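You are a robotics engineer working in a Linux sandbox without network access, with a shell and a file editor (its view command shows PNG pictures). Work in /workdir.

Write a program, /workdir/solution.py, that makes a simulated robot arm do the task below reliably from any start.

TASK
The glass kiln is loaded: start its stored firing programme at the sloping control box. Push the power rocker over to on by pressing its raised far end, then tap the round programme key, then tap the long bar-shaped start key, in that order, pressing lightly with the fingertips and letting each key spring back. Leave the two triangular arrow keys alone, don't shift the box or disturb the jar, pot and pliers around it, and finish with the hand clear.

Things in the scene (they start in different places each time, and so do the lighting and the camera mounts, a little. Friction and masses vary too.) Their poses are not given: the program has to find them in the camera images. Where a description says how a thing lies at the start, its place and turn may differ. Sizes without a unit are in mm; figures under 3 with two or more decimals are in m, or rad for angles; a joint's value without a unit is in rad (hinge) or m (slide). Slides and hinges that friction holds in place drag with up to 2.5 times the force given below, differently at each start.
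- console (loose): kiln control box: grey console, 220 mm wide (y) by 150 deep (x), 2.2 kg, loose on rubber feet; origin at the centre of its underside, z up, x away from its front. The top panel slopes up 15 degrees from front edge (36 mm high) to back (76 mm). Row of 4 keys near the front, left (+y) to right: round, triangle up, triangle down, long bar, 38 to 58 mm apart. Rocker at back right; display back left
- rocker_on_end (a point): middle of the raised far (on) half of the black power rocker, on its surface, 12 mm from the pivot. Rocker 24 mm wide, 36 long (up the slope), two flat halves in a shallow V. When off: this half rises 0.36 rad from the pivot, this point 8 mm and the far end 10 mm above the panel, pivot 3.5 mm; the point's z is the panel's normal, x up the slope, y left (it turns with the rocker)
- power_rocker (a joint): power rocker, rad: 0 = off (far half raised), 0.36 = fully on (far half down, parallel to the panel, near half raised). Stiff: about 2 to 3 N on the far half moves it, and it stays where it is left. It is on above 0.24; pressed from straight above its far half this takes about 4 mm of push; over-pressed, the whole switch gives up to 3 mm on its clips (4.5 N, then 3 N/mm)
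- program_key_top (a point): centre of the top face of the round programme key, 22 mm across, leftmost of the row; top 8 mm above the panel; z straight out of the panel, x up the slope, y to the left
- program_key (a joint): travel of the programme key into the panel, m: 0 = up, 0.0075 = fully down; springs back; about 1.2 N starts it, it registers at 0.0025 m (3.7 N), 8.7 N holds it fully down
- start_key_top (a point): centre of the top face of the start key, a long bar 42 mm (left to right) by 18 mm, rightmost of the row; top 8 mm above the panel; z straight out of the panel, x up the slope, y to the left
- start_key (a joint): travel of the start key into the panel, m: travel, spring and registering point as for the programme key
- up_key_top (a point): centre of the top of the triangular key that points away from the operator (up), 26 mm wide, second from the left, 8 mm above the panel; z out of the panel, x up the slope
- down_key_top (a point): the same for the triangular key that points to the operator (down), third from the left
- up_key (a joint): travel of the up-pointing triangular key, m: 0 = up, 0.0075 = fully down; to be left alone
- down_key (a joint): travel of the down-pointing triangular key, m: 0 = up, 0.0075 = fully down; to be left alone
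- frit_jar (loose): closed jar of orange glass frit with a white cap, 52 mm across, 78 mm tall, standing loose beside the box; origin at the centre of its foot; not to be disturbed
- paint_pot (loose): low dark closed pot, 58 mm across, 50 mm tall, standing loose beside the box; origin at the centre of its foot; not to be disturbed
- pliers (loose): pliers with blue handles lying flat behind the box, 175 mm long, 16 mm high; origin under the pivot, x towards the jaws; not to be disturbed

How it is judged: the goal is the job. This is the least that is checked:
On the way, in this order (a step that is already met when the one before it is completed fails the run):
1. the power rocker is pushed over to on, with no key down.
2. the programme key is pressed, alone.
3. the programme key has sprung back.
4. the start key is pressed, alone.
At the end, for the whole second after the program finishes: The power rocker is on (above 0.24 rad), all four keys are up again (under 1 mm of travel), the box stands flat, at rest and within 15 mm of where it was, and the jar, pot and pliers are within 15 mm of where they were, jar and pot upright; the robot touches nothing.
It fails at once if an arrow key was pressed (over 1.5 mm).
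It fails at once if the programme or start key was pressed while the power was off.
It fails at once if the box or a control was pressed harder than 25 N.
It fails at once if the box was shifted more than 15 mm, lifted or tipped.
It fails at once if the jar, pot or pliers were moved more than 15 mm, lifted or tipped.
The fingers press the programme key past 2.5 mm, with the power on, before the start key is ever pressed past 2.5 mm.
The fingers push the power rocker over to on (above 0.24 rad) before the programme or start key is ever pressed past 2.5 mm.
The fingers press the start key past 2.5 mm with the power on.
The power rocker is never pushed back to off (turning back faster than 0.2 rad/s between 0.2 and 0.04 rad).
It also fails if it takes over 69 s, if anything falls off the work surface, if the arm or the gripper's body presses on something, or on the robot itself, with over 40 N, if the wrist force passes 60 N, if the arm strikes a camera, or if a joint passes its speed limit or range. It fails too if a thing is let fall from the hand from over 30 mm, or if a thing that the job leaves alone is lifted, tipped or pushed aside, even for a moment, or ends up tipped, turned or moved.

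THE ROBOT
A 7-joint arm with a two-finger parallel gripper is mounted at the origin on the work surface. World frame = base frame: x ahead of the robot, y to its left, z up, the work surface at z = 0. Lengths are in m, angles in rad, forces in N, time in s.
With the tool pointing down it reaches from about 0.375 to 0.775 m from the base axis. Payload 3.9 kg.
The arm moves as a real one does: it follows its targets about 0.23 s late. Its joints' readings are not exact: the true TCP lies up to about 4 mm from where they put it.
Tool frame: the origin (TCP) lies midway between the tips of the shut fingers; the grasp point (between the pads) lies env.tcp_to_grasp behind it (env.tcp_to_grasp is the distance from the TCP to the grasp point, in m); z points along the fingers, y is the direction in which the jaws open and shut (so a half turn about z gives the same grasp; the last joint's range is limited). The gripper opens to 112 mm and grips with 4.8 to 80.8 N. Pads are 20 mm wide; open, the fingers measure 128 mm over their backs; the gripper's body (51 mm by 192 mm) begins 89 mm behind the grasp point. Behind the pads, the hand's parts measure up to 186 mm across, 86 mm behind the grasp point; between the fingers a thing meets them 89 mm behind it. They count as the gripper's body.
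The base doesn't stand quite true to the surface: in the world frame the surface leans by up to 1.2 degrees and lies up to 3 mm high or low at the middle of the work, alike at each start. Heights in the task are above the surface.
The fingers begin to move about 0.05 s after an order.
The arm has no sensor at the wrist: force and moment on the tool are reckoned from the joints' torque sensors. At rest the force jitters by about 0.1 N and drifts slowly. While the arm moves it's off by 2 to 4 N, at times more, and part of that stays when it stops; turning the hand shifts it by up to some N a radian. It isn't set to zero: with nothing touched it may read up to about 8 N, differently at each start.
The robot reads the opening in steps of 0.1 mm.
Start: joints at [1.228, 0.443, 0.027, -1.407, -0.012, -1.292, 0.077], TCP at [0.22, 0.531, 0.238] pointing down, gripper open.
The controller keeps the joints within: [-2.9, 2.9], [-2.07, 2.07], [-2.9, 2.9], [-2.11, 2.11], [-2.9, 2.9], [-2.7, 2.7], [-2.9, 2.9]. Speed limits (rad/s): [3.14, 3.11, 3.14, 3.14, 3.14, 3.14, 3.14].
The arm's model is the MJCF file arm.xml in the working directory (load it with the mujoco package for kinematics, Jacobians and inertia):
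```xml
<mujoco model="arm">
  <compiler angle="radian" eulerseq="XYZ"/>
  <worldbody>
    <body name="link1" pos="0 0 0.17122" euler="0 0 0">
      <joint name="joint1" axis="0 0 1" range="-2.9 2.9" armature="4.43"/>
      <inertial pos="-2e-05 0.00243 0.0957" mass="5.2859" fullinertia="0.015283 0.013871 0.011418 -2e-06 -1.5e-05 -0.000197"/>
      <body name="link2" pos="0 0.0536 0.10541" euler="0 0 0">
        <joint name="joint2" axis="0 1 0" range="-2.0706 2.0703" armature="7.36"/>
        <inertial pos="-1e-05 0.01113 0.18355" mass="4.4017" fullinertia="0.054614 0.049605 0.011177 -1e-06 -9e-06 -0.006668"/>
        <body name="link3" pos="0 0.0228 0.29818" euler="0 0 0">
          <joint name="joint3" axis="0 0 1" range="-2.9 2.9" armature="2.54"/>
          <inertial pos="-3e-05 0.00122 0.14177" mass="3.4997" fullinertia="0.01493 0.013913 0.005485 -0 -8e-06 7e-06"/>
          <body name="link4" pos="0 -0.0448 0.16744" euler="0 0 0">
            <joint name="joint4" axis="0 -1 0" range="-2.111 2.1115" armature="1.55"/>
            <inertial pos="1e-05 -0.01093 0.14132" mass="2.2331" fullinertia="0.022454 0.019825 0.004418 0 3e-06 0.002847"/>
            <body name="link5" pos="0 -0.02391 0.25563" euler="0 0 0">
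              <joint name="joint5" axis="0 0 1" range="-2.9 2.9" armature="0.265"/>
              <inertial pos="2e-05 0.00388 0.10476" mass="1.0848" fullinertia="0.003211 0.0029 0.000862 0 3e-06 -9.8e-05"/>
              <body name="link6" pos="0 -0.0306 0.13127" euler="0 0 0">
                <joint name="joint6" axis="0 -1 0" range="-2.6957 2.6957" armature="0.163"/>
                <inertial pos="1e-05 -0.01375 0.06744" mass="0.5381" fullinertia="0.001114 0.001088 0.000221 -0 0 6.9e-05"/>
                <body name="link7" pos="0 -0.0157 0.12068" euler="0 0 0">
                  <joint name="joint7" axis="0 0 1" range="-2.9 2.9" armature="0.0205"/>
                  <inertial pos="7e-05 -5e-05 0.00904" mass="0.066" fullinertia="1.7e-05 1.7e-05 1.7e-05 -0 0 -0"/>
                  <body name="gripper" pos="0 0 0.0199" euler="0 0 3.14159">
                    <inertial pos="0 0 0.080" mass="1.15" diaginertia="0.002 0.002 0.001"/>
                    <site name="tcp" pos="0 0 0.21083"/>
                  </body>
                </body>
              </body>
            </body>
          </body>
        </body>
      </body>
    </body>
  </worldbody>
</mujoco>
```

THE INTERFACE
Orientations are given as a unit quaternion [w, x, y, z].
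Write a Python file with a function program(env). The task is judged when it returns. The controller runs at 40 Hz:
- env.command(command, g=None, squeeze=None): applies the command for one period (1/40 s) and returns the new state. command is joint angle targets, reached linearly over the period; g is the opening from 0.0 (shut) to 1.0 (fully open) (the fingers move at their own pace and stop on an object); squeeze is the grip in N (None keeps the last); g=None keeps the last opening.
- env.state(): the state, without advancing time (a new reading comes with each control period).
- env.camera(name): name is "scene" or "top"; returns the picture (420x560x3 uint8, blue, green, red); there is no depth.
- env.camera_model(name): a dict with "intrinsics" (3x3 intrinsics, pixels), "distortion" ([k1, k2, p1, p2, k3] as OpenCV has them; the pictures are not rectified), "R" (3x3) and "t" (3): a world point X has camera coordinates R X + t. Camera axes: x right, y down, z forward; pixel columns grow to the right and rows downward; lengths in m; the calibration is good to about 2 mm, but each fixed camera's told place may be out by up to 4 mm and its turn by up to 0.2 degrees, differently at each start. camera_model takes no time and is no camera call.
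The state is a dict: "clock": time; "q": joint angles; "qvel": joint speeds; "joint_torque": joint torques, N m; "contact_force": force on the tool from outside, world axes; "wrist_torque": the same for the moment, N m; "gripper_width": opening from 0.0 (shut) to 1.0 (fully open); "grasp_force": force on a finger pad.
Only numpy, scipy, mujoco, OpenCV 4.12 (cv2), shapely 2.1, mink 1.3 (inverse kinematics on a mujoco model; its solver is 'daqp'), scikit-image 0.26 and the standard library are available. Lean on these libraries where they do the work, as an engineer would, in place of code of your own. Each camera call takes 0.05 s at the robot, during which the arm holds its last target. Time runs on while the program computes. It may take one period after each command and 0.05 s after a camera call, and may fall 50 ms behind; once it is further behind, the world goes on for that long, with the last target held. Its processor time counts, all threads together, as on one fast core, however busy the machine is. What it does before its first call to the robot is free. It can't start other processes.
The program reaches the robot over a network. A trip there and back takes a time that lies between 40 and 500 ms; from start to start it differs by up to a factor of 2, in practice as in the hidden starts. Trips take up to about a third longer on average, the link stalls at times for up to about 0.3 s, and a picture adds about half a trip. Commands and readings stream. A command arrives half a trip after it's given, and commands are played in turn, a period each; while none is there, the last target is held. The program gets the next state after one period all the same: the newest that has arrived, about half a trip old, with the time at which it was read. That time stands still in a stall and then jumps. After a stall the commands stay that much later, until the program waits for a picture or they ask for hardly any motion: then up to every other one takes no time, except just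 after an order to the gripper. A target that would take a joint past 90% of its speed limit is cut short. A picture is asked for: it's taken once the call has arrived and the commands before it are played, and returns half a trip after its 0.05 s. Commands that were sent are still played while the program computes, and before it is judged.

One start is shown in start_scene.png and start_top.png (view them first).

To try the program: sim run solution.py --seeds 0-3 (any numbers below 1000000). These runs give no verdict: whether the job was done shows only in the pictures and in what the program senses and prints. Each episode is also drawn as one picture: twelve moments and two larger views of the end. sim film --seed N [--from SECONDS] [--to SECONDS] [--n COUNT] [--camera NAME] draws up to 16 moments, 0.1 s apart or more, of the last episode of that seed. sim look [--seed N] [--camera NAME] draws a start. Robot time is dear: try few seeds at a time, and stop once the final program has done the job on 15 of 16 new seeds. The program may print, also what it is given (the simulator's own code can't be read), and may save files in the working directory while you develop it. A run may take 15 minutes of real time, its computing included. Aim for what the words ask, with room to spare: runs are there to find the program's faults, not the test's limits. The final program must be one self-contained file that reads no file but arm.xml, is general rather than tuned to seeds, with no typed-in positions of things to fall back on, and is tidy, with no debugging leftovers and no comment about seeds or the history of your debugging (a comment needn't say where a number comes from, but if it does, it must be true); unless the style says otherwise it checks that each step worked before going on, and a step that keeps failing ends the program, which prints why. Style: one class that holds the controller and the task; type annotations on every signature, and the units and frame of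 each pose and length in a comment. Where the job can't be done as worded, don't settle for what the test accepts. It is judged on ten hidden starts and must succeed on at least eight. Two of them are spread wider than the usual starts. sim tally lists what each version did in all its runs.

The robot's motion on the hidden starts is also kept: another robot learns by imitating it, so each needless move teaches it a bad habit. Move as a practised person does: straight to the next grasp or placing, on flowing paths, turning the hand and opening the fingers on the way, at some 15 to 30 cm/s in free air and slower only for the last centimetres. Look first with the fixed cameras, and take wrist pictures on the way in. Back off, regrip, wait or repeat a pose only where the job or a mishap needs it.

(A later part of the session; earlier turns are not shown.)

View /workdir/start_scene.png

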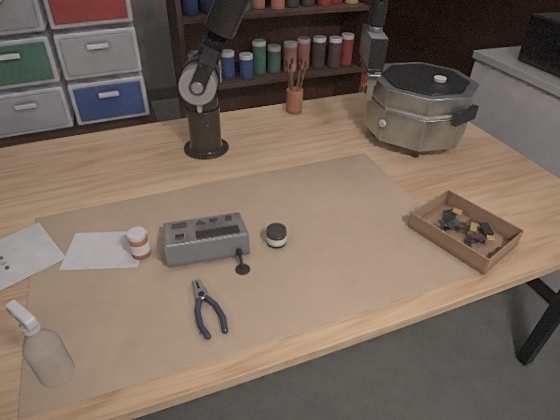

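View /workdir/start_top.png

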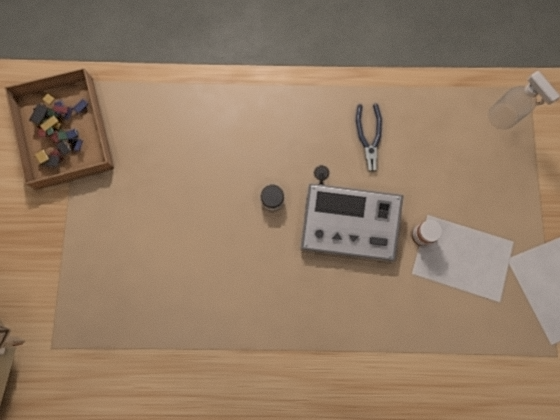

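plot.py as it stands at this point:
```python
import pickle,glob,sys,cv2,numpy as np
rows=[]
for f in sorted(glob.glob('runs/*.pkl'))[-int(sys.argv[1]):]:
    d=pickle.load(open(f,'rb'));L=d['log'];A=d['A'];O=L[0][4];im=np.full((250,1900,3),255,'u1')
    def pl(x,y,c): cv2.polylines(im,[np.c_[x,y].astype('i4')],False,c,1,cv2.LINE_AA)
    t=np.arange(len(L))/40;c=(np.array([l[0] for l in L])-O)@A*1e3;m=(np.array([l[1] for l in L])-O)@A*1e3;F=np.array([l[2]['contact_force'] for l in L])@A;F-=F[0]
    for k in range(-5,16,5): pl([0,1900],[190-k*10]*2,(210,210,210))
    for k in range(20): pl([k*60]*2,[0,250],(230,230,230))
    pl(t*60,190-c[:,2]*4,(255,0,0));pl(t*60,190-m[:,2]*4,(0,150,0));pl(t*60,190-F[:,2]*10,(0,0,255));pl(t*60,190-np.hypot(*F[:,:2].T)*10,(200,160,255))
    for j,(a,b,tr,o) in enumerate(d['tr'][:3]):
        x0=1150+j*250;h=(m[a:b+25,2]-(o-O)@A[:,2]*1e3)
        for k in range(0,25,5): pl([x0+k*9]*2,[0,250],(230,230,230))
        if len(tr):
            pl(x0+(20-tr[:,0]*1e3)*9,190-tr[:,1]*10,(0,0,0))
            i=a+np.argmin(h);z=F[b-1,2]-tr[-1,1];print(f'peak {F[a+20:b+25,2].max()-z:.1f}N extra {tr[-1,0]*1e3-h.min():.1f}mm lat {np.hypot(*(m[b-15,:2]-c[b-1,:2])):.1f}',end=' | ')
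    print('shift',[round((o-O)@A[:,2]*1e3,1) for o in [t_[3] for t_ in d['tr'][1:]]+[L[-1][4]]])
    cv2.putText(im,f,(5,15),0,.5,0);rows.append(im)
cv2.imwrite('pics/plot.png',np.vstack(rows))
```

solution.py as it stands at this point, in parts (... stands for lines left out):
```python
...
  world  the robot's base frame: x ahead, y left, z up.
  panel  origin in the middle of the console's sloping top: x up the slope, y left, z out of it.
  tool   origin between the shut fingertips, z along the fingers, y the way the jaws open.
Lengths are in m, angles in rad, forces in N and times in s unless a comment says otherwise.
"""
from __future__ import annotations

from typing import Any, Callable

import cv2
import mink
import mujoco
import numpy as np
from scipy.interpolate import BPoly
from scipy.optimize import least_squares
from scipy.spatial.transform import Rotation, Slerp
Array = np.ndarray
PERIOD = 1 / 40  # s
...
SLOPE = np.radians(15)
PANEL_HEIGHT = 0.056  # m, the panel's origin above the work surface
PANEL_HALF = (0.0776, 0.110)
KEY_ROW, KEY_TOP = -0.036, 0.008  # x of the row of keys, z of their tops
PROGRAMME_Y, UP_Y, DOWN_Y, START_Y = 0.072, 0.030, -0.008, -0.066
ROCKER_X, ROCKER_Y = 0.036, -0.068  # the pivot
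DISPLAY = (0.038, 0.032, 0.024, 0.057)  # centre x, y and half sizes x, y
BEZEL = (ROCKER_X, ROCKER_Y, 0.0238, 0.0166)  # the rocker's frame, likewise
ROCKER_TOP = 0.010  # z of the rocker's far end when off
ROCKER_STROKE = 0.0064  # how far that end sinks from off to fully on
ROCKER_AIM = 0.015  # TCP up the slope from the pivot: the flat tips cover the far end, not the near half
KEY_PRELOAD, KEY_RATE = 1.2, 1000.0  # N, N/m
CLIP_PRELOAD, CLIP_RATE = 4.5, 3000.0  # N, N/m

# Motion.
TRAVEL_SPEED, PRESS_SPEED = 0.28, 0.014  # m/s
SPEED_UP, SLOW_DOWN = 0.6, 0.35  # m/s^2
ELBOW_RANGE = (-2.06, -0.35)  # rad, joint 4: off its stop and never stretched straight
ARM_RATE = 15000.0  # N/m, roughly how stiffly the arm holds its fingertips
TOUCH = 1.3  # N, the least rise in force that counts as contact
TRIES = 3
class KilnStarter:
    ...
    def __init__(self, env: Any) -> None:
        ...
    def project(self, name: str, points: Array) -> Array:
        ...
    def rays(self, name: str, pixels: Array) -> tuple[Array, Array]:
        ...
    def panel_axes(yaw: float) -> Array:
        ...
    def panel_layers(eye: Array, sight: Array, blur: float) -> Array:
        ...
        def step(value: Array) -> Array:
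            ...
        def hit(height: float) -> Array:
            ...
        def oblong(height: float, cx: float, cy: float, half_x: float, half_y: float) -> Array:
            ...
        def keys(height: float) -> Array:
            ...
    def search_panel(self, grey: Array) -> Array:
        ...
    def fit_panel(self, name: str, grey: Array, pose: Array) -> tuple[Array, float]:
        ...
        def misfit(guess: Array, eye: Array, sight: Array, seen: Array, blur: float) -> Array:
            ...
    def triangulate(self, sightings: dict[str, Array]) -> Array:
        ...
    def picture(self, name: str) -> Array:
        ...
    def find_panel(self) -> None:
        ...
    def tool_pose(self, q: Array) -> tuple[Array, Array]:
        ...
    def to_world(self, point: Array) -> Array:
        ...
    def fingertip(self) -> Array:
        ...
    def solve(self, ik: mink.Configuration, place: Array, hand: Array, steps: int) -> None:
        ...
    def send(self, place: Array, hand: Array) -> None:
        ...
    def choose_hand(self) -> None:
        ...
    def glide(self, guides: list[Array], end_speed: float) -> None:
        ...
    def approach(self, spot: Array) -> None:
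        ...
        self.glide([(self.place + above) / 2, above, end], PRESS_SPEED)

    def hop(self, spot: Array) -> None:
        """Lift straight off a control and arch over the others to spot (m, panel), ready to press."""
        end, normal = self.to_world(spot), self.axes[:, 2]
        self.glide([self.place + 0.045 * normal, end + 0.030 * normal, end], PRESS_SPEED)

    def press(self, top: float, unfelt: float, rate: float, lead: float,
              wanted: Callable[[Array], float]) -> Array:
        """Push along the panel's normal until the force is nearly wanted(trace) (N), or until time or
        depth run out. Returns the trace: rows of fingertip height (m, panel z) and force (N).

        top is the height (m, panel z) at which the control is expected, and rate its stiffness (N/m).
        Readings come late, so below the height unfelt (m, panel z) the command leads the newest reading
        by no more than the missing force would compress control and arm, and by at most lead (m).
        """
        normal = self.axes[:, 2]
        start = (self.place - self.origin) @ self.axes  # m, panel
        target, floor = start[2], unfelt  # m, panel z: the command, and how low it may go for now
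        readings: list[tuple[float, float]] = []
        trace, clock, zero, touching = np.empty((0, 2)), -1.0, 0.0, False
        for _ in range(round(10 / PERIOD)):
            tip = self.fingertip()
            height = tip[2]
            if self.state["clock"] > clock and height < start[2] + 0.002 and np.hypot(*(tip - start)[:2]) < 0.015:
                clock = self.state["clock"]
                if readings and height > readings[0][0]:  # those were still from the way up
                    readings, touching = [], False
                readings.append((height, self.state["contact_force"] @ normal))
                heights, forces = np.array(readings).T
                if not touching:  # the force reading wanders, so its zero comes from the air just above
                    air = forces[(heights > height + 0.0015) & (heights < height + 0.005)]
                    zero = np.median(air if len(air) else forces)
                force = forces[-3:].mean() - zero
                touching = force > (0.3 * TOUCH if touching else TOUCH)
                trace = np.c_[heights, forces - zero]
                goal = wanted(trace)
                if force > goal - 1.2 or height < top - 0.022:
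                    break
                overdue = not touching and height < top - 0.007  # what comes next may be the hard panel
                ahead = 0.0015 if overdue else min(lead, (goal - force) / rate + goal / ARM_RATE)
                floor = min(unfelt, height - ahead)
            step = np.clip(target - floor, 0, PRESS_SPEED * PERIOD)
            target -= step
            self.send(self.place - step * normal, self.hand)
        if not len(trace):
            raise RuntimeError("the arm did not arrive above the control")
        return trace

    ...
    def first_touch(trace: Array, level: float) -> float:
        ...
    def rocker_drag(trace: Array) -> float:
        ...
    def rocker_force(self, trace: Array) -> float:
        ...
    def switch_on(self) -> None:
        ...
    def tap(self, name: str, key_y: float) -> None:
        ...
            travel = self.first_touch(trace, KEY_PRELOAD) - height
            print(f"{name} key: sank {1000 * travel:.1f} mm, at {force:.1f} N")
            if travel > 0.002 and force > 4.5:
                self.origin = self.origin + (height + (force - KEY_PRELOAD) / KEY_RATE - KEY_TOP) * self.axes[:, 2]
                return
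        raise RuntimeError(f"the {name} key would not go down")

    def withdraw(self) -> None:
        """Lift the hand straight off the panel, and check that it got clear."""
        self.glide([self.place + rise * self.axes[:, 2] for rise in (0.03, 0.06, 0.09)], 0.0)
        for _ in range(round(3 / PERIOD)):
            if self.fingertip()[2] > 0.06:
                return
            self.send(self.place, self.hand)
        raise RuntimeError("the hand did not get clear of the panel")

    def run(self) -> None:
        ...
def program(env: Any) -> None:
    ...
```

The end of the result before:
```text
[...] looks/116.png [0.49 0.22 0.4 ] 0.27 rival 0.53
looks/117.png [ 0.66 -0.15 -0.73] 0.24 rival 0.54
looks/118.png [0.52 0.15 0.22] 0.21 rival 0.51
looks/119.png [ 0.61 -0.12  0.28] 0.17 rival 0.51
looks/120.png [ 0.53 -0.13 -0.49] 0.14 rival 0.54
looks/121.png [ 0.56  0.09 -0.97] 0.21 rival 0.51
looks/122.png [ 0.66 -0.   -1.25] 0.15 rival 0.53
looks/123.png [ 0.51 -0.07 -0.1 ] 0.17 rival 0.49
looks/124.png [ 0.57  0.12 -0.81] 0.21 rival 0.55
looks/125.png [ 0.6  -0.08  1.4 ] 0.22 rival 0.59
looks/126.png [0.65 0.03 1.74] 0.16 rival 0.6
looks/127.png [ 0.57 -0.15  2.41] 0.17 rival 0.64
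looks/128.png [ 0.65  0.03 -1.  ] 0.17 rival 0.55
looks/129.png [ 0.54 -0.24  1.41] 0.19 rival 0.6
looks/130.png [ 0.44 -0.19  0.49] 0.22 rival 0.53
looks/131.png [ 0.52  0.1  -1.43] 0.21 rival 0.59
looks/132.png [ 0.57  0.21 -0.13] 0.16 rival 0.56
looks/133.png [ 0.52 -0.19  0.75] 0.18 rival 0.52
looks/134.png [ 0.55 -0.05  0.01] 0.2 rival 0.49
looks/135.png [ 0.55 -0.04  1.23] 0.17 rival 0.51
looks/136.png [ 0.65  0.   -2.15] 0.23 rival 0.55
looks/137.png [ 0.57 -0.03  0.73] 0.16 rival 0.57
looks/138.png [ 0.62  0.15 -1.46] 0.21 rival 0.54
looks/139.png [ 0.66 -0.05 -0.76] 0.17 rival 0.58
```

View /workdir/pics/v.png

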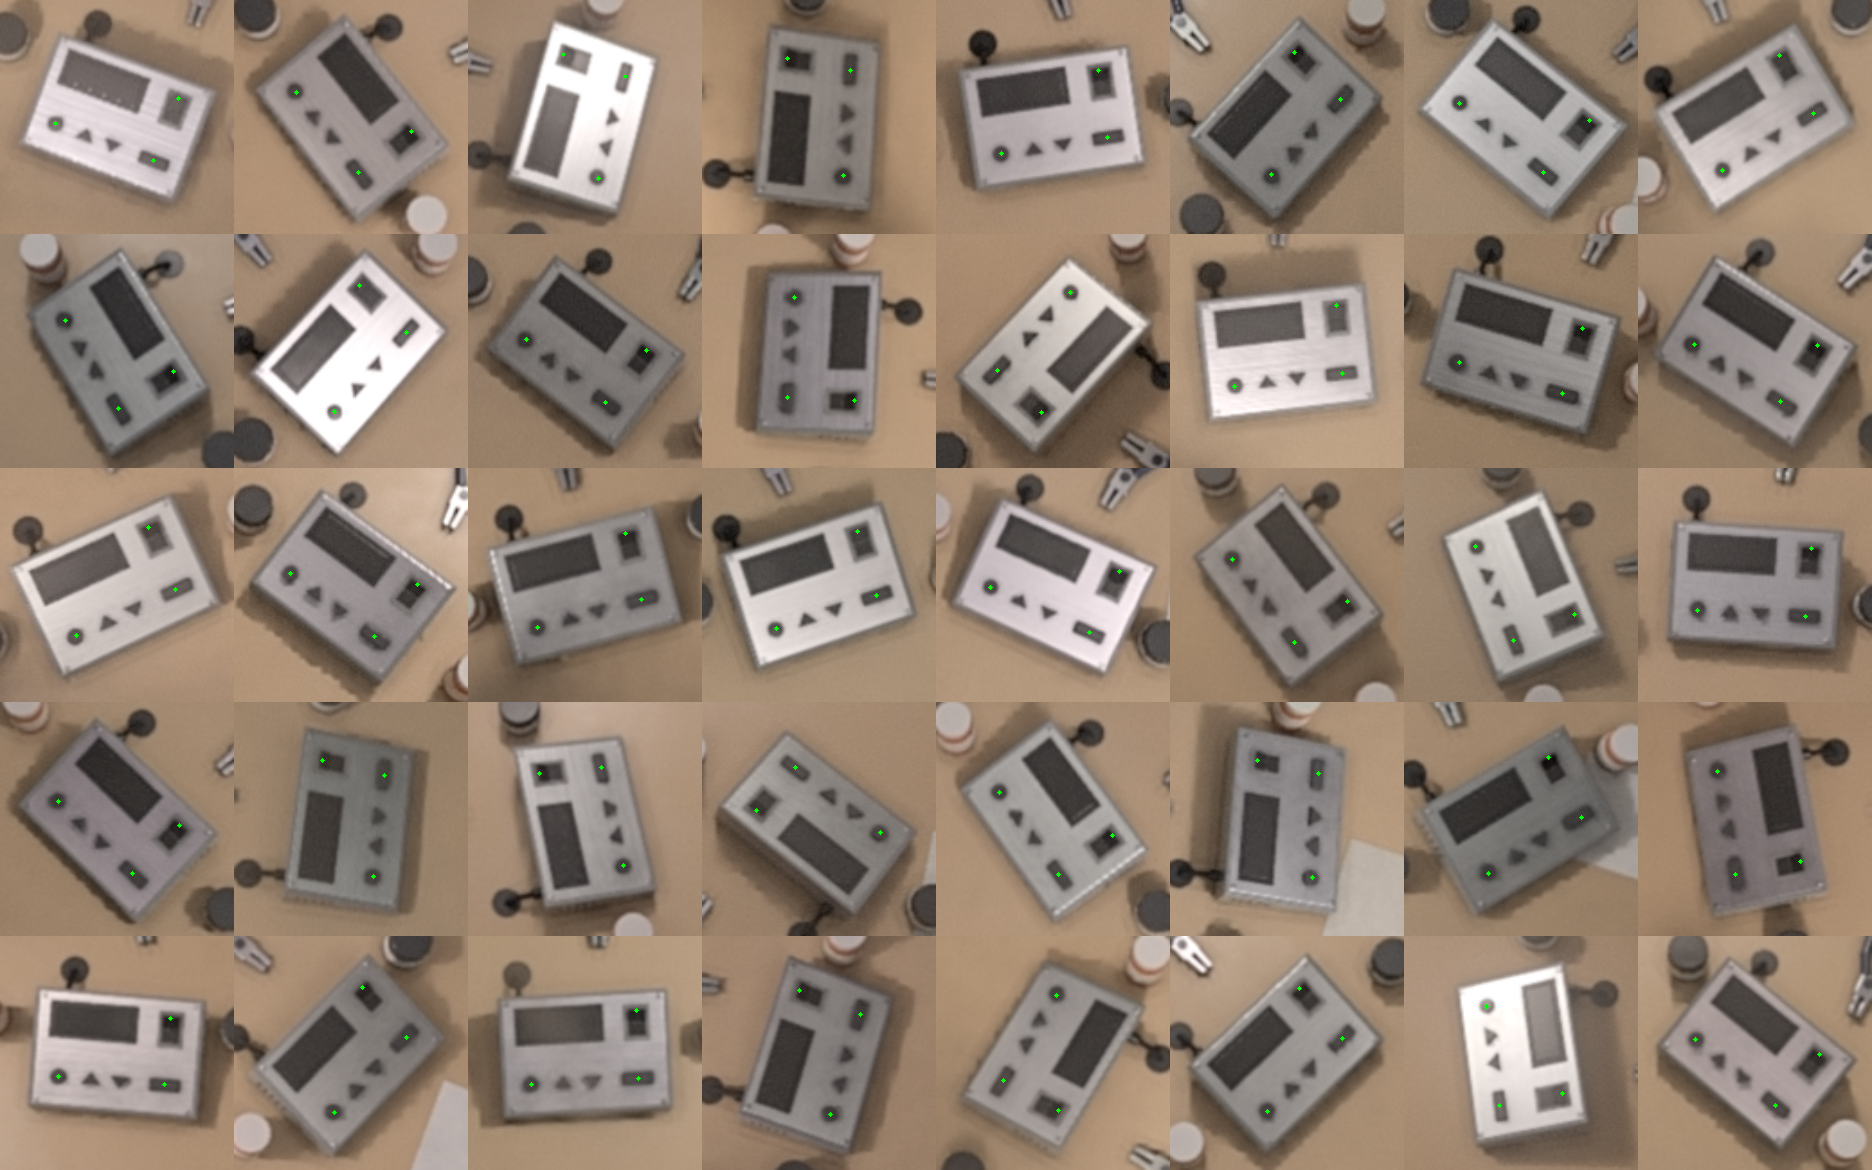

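```bash
cd /workdir; F="grep -v -e drawn -e saved -e printed"; cat solution.py devtail.py > dev.py; sim run dev.py --seeds 130,113,136,127 | $F
for a in 0.003 0.024 0.031; do sed "s/^ROCKER_AIM = 0.015/ROCKER_AIM = $a/" dev.py > dev2.py; echo AIM $a; sim run dev2.py --seeds 4 | $F; done; python plot.py 7
```

View /workdir/pics/plot.png

```text
seed 130: ran (16.53 s, 0.05 s of it while the program computed)
  peaks (forces smoothed over 0.04 s; joint_speed as a share of its limit): {'wrist_N': 10.39, 'joint_speed': 0.28}
    panel at [ 0.4618 -0.2105  0.0549] m, yaw 0.54 rad, seen by top and scene
    rocker: sank 6.0 mm, stopped at 9.7 N
    programme key: sank 3.9 mm, at 5.3 N
    start key: sank 4.2 mm, at 5.2 N
    done: power on, programme key and start key pressed, hand clear
seed 113: ran (15.39 s, 0.05 s of it while the program computed)
  peaks (forces smoothed over 0.04 s; joint_speed as a share of its limit): {'wrist_N': 10.15, 'joint_speed': 0.26}
    panel at [ 0.5087 -0.0782  0.0566] m, yaw 0.18 rad, seen by top and scene
    rocker: sank 6.6 mm, stopped at 6.8 N
    programme key: sank 4.0 mm, at 5.5 N
    start key: sank 4.3 mm, at 5.5 N
    done: power on, programme key and start key pressed, hand clear
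seed 136: ran (13.77 s, 0.07 s of it while the program computed)
  peaks (forces smoothed over 0.04 s; joint_speed as a share of its limit): {'wrist_N': 10.33, 'joint_speed': 0.3}
    panel at [0.6347 0.0008 0.0542] m, yaw -2.12 rad, seen by top and scene
    rocker: sank 6.2 mm, stopped at 7.7 N
    programme key: sank 4.2 mm, at 5.3 N
    start key: sank 3.8 mm, at 5.5 N
    done: power on, programme key and start key pressed, hand clear
seed 127: ran (14.34 s, 0.05 s of it while the program computed)
  peaks (forces smoothed over 0.04 s; joint_speed as a share of its limit): {'wrist_N': 9.5, 'joint_speed': 0.22}
    panel at [ 0.5738 -0.1584  0.0561] m, yaw 2.40 rad, seen by top and scene
    rocker: sank 6.7 mm, stopped at 7.0 N
    programme key: sank 4.8 mm, at 5.4 N
    start key: sank 4.0 mm, at 5.5 N
    done: power on, programme key and start key pressed, hand clear
4 run
AIM 0.003
seed 4: ran (16.5 s)
  peaks (forces smoothed over 0.04 s; joint_speed as a share of its limit): {'wrist_N': 15.58, 'joint_speed': 0.22}
    panel at [0.5039 0.0055 0.0562] m, yaw -0.46 rad, seen by top and scene
    rocker: sank 3.4 mm, stopped at 8.3 N
    rocker: sank 4.3 mm, stopped at 10.5 N
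    rocker: sank 4.7 mm, stopped at 12.0 N
    stopped: the power rocker would not go over to on
1 run
AIM 0.024
seed 4: ran (14.22 s)
  peaks (forces smoothed over 0.04 s; joint_speed as a share of its limit): {'wrist_N': 8.9, 'joint_speed': 0.31}
    panel at [0.5039 0.0055 0.0562] m, yaw -0.46 rad, seen by top and scene
    rocker: sank 6.3 mm, stopped at 7.1 N
    programme key: sank 3.9 mm, at 5.4 N
    start key: sank 4.0 mm, at 5.4 N
    done: power on, programme key and start key pressed, hand clear
1 run
AIM 0.031
seed 4: ran (18.93 s)
  peaks (forces smoothed over 0.04 s; joint_speed as a share of its limit): {'wrist_N': 32.4, 'joint_speed': 0.31}
    panel at [0.5039 0.0055 0.0562] m, yaw -0.46 rad, seen by top and scene
    rocker: sank -2.5 mm, stopped at 12.5 N
    rocker: sank 6.4 mm, stopped at 7.9 N
    programme key: sank 4.4 mm, at 5.2 N
    start key: sank 4.8 mm, at 5.5 N
    done: power on, programme key and start key pressed, hand clear
1 run
peak 9.0N extra 0.3mm lat 0.7 | peak 6.3N extra 0.6mm lat 0.3 | peak 6.2N extra 0.4mm lat 0.4 | shift [np.float64(-2.3), np.float64(-2.9), np.float64(-0.4)]
peak 7.9N extra 0.4mm lat 1.2 | peak 7.6N extra 1.5mm lat 0.4 | peak 7.2N extra 1.2mm lat 0.5 | shift [np.float64(-3.8), np.float64(-0.7), np.float64(-2.8)]
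peak 8.0N extra 0.3mm lat 0.6 | peak 7.2N extra 1.2mm lat 0.2 | peak 6.6N extra 1.0mm lat 0.4 | shift [np.float64(-3.2), np.float64(-5.7), np.float64(-3.8)]
peak 11.1N extra 0.4mm lat 1.0 | peak 7.1N extra 1.7mm lat 0.2 | peak 7.1N extra 0.8mm lat 2.2 | shift [np.float64(-3.6), np.float64(-0.8), np.float64(-3.4)]
peak 13.5N extra 1.5mm lat 0.4 | peak 13.1N extra 0.8mm lat 0.1 | peak 15.5N extra 0.5mm lat 0.0 | shift [np.float64(0.0), np.float64(0.0), np.float64(0.0)]
peak 8.6N extra 0.5mm lat 0.9 | peak 7.9N extra 1.7mm lat 0.7 | peak 6.3N extra 1.4mm lat 0.3 | shift [np.float64(-4.2), np.float64(-1.1), np.float64(-0.9)]
peak 31.1N extra 0.2mm lat 0.4 | peak 9.8N extra 0.5mm lat 0.9 | peak 6.5N extra 1.0mm lat 0.8 | shift [np.float64(0.0), np.float64(-4.2), np.float64(-1.4), np.float64(-1.7)]
```

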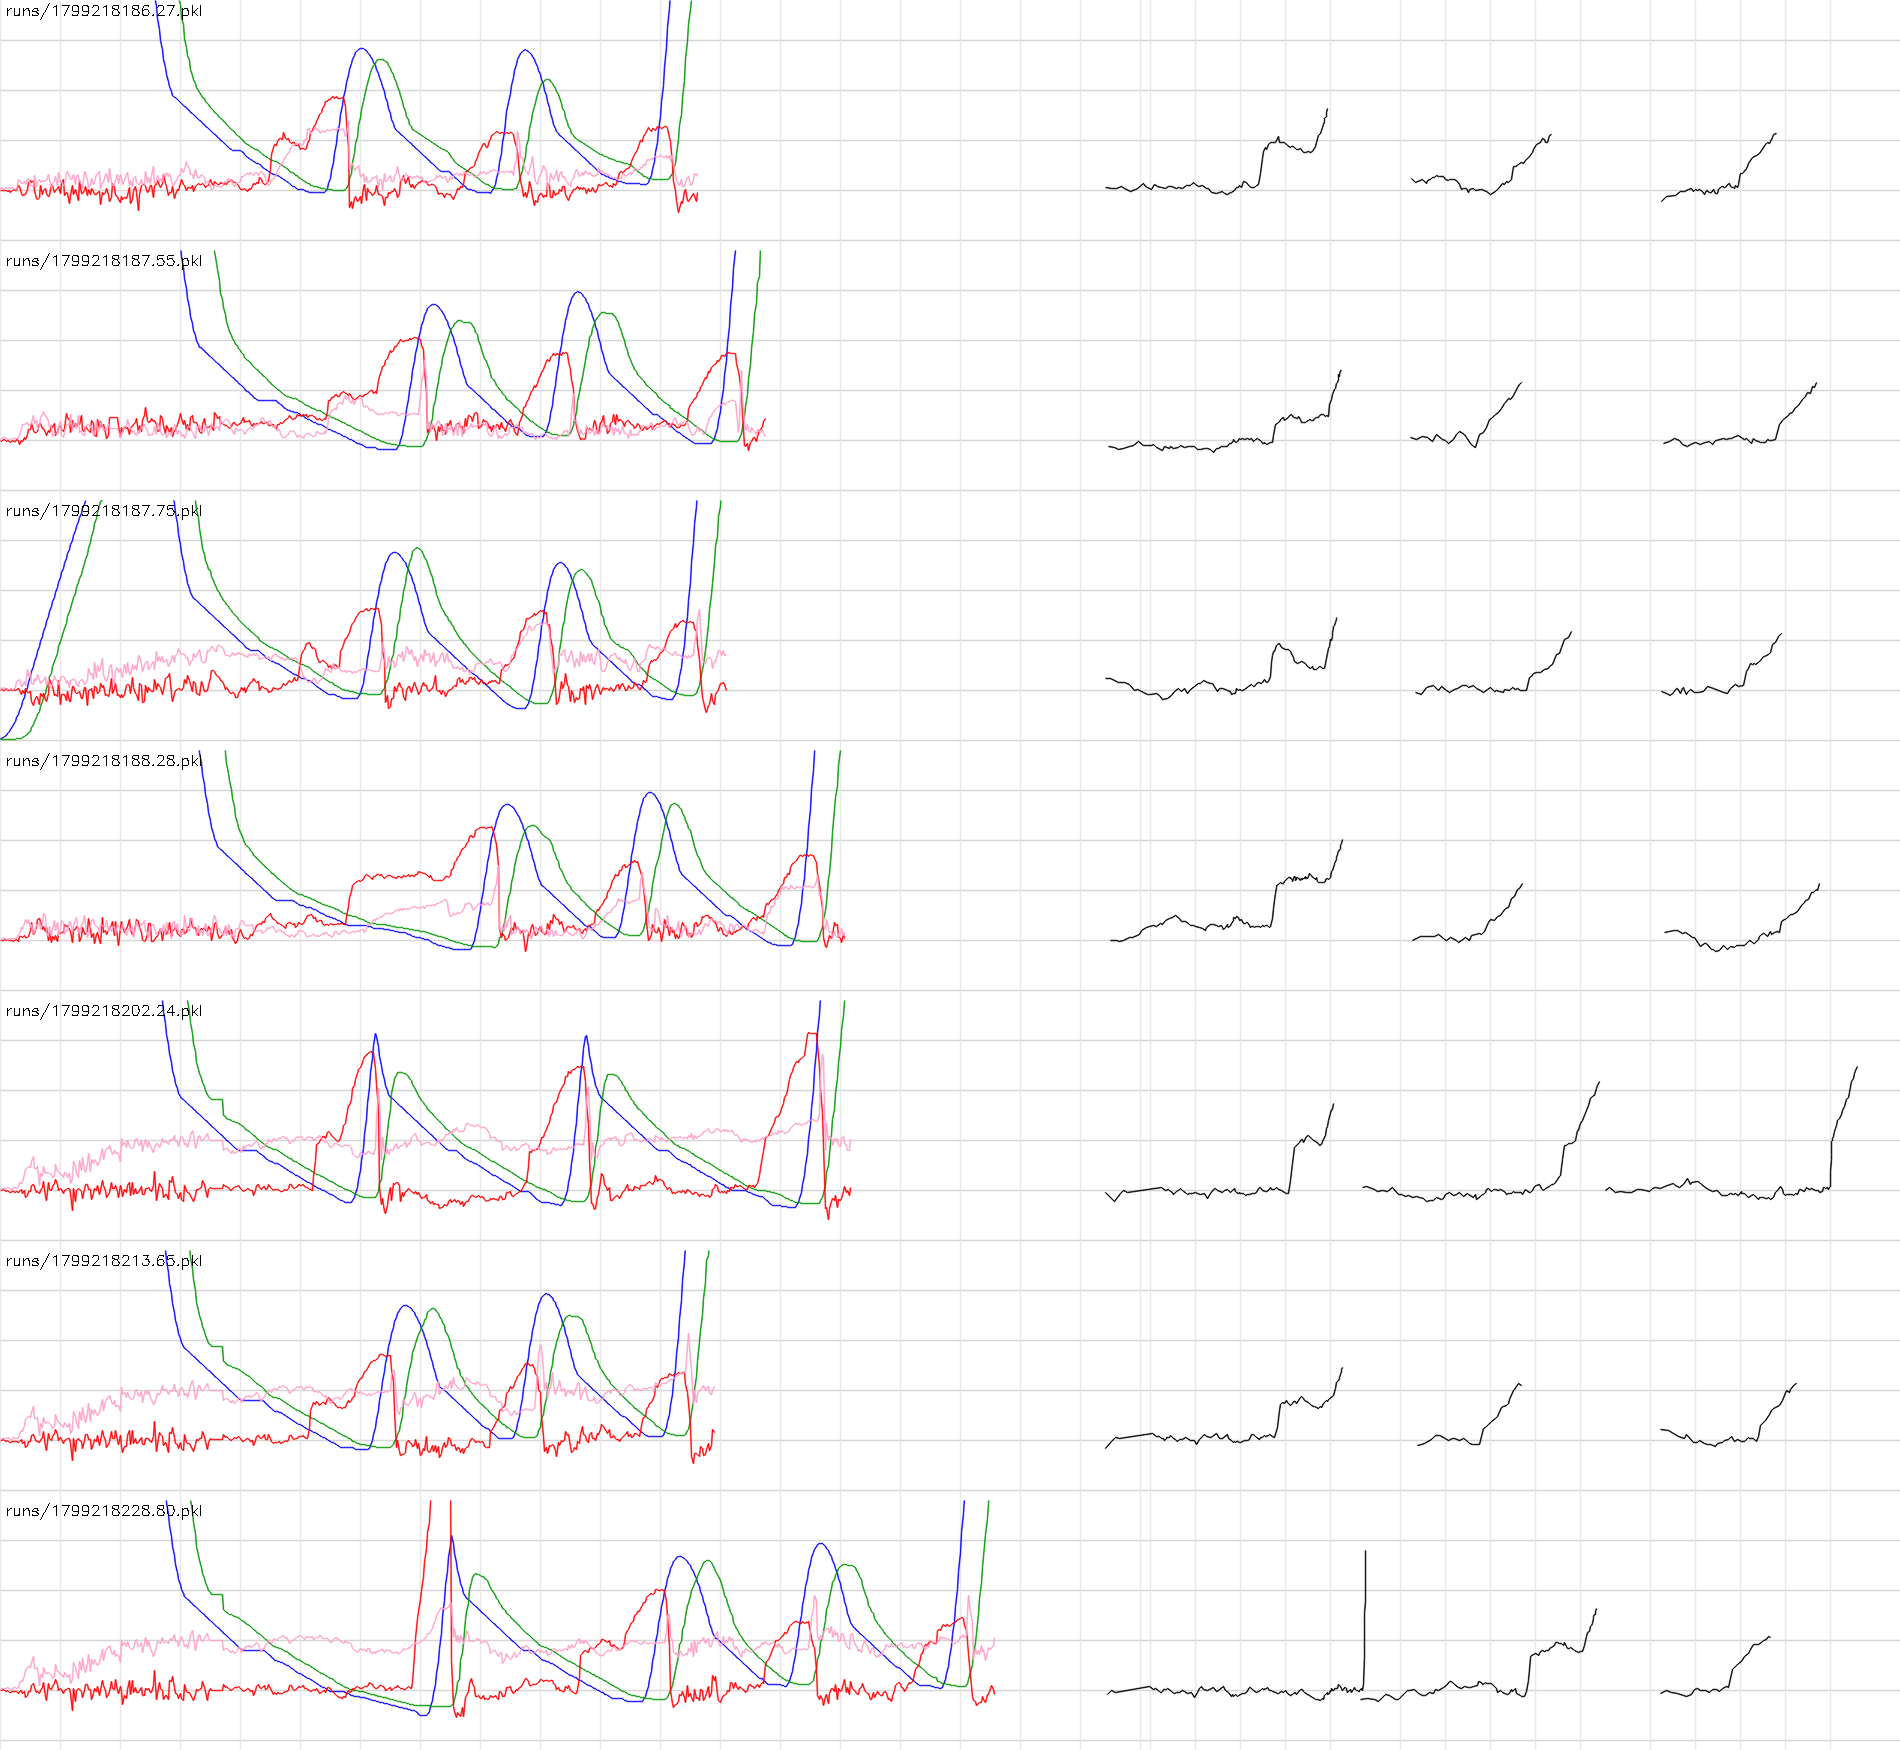

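```bash
cd /workdir; python - <<'E'
s=open('solution.py').read()
a=s.index('    def press(');b=s.index('    def withdraw(')
s=s[:a]+'''    def press(self, top: float, stroke: float, goal: float, rate: float, lead: float) -> Array:
        """Push along the panel's normal until the force is nearly goal (N), or until time or depth run
        out. Returns the trace: rows of fingertip height (m, panel z) and force (N).

        The control is expected at the height top (m, panel z), to give by up to stroke (m) and to stiffen
        at rate (N/m). Readings come late, so from there on the command leads the newest reading by no more
        than the missing force would compress control and arm, and by at most lead (m).
        """
        normal = self.axes[:, 2]
        start = (self.place - self.origin) @ self.axes  # m, panel
        target, floor = start[2], top - 0.001  # m, panel z: the command, and how low it may go for now
        readings: list[tuple[float, float]] = []
        trace, clock = np.empty((0, 2)), -1.0
        for _ in range(round(10 / PERIOD)):
            tip = self.fingertip()
            height = tip[2]
            if self.state["clock"] > clock and height < start[2] + 0.002 and np.hypot(*(tip - start)[:2]) < 0.015:
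                clock = self.state["clock"]
                if readings and height > readings[0][0]:  # those were still from the way up
                    readings = []
                readings.append((height, self.state["contact_force"] @ normal))
                heights, forces = np.array(readings).T
                # The force reading wanders, so its zero is taken in the air a stroke further up.
                air = forces[heights >= min(height + stroke, heights[0] - 0.0015)]
                forces = forces - np.median(air[-10:])
                trace, force = np.c_[heights, forces], forces[-3:].mean()
                if force > goal - 1.2 or height < top - 0.022:
                    break
                ahead = min(lead, (goal - force) / rate + goal / ARM_RATE)
                if height < top - 0.007 and forces[heights > height + 0.0008][-3:].mean() < TOUCH:
                    ahead = 0.001  # nothing has given yet, so what comes next may be the hard panel
                floor = min(top - 0.001, height - ahead)
            step = np.clip(target - floor, 0, PRESS_SPEED * PERIOD)
            target -= step
            self.send(self.place - step * normal, self.hand)
        if not len(trace):
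            raise RuntimeError("the arm did not arrive above the control")
        return trace

    # ------------------------------------------------------------------ task

    @staticmethod
    def passing(trace: Array, level: float) -> float:
        """The height (m, panel z) at which, in a trace's last 12 mm, the force went from mostly under
        level (N) to mostly over."""
        heights, forces = trace[trace[:, 0] < trace[-1, 0] + 0.012].T
        return float(heights[np.argmin(np.cumsum(forces - level))])

    def switch_on(self) -> None:
        """Push the rocker's far end down to its stop, and check by feel that it went the whole way."""
        spot = np.array([ROCKER_X + ROCKER_AIM, ROCKER_Y, ROCKER_TOP + 0.013])  # m, panel
        clear_of_near_half = False
        for attempt in range(TRIES):
            (self.hop if attempt else self.approach)(spot)
            trace = self.press(ROCKER_TOP, 0.009, ROCKER_FORCE, CLIP_RATE, 0.0033)
            height, force = trace[-3:].mean(axis=0)
            if force < ROCKER_FORCE - 2 or self.passing(trace, force - 4) - height < 0.0007:
                print("rocker: its clips were not felt, so the fingers were past its end")
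                spot[0] -= 0.007
                continue
            stop = height + (force - CLIP_PRELOAD) / CLIP_RATE  # m, panel z
            drag = np.median(trace[trace[:, 0] > stop + 0.001, 1][-10:])
            stroke = self.passing(trace, max(0.6, 0.4 * drag)) - stop
            print(f"rocker: sank {1000 * stroke:.1f} mm, stopped at {force:.1f} N")
            if stroke > 0.8 * ROCKER_STROKE or clear_of_near_half:
                self.origin = self.origin + (stop + ROCKER_STROKE - ROCKER_TOP) * self.axes[:, 2]
                return
            spot[0] += 0.008  # a part stroke means that the rising near half met the fingers
            clear_of_near_half = True
        raise RuntimeError("the power rocker would not go over to on")

    def tap(self, name: str, key_y: float) -> None:
        """Press the key at key_y (m, panel) about two thirds down, and check that it gave like a key."""
        for _ in range(TRIES):
            self.hop(np.array([KEY_ROW, key_y, KEY_TOP + 0.009]))
            trace = self.press(KEY_TOP, 0.0055, KEY_FORCE, KEY_RATE, 0.005)
            height, force = trace[-3:].mean(axis=0)
            travel = self.passing(trace, KEY_PRELOAD) - height
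            print(f"{name} key: sank {1000 * travel:.1f} mm, at {force:.1f} N")
            if travel > 0.002 and force > KEY_FORCE - 2:
                self.origin = self.origin + (height + (force - KEY_PRELOAD) / KEY_RATE - KEY_TOP) * self.axes[:, 2]
                return
        raise RuntimeError(f"the {name} key would not go down")

'''+s[b:]
s=s.replace("Any, Callable","Any").replace("TRIES = 3","ROCKER_FORCE = 10.0  # N: more than the stiffest rocker drags, less than bottoms its clips\nKEY_FORCE = 6.2  # N: midway between registering and bottoming a key\nTRIES = 3")
open('solution.py','w').write(s)
E
F="grep -v -e drawn -e saved -e printed"; cat solution.py devtail.py > dev.py; sim run dev.py --seeds 130,7,0 | $F
for a in 0.003 0.031; do sed "s/^ROCKER_AIM = 0.015/ROCKER_AIM = $a/" dev.py > dev2.py; echo AIM $a; sim run dev2.py --seeds 4 | $F; done; python plot.py 5
```

View /workdir/pics/plot.png

```text
seed 130: ran (15.62 s)
  peaks (forces smoothed over 0.04 s; joint_speed as a share of its limit): {'wrist_N': 11.36, 'joint_speed': 0.28}
    panel at [ 0.4618 -0.2105  0.0549] m, yaw 0.54 rad, seen by top and scene
    rocker: sank 6.5 mm, stopped at 9.0 N
    programme key: sank 3.6 mm, at 5.3 N
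    start key: sank 4.9 mm, at 5.2 N
    done: power on, programme key and start key pressed, hand clear
seed 7: ran (14.43 s, 0.05 s of it while the program computed)
  peaks (forces smoothed over 0.04 s; joint_speed as a share of its limit): {'wrist_N': 11.08, 'joint_speed': 0.26}
    panel at [ 0.5165 -0.018   0.0554] m, yaw 0.32 rad, seen by top and scene
    rocker: sank 6.6 mm, stopped at 9.0 N
    programme key: sank 3.4 mm, at 5.2 N
    start key: sank 4.5 mm, at 5.5 N
    done: power on, programme key and start key pressed, hand clear
seed 0: ran (15.92 s, 0.05 s of it while the program computed)
  peaks (forces smoothed over 0.04 s; joint_speed as a share of its limit): {'wrist_N': 10.76, 'joint_speed': 0.29}
    panel at [ 0.6037 -0.0826  0.0577] m, yaw -1.04 rad, seen by top and scene
    rocker: sank 6.3 mm, stopped at 8.9 N
    programme key: sank 3.1 mm, at 5.1 N
    start key: sank 4.3 mm, at 5.2 N
    done: power on, programme key and start key pressed, hand clear
3 run
AIM 0.003
seed 4: ran (17.76 s)
  peaks (forces smoothed over 0.04 s; joint_speed as a share of its limit): {'wrist_N': 10.35, 'joint_speed': 0.31}
    panel at [0.5039 0.0055 0.0562] m, yaw -0.46 rad, seen by top and scene
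    rocker: sank 3.2 mm, stopped at 8.9 N
    rocker: sank 2.3 mm, stopped at 8.9 N
    programme key: sank 3.7 mm, at 5.4 N
    start key: sank 4.3 mm, at 5.1 N
    done: power on, programme key and start key pressed, hand clear
1 run
AIM 0.031
seed 4: ran (19.85 s)
  peaks (forces smoothed over 0.04 s; joint_speed as a share of its limit): {'wrist_N': 15.41, 'joint_speed': 0.31}
    panel at [0.5039 0.0055 0.0562] m, yaw -0.46 rad, seen by top and scene
    rocker: its clips were not felt, so the fingers were past its end
    rocker: sank 6.8 mm, stopped at 8.9 N
    programme key: sank 4.0 mm, at 5.1 N
    start key: sank 4.2 mm, at 5.3 N
    done: power on, programme key and start key pressed, hand clear
1 run
peak 10.6N extra 0.4mm lat 1.0 | peak 6.4N extra 1.6mm lat 0.2 | peak 6.3N extra 0.3mm lat 0.7 | shift [np.float64(-2.9), np.float64(1.3), np.float64(-2.7)]
peak 10.5N extra 0.4mm lat 1.1 | peak 7.5N extra 2.0mm lat 0.3 | peak 6.7N extra 0.8mm lat 2.2 | shift [np.float64(-3.9), np.float64(-0.6), np.float64(-3.5)]
peak 10.0N extra 0.2mm lat 1.0 | peak 6.7N extra 1.2mm lat 1.1 | peak 6.6N extra 1.0mm lat 0.1 | shift [np.float64(-6.8), np.float64(-3.9), np.float64(-5.0)]
peak 11.0N extra 0.6mm lat 0.6 | peak 10.9N extra 0.5mm lat 0.1 | peak 7.0N extra 1.5mm lat 0.0 | shift [np.float64(0.0), np.float64(-3.7), np.float64(-0.6), np.float64(-1.3)]
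peak 14.2N extra 0.0mm lat 0.4 | peak 10.1N extra 0.3mm lat 0.7 | peak 7.3N extra 1.5mm lat 1.1 | shift [np.float64(0.0), np.float64(-4.5), np.float64(-1.1), np.float64(-1.3)]
```

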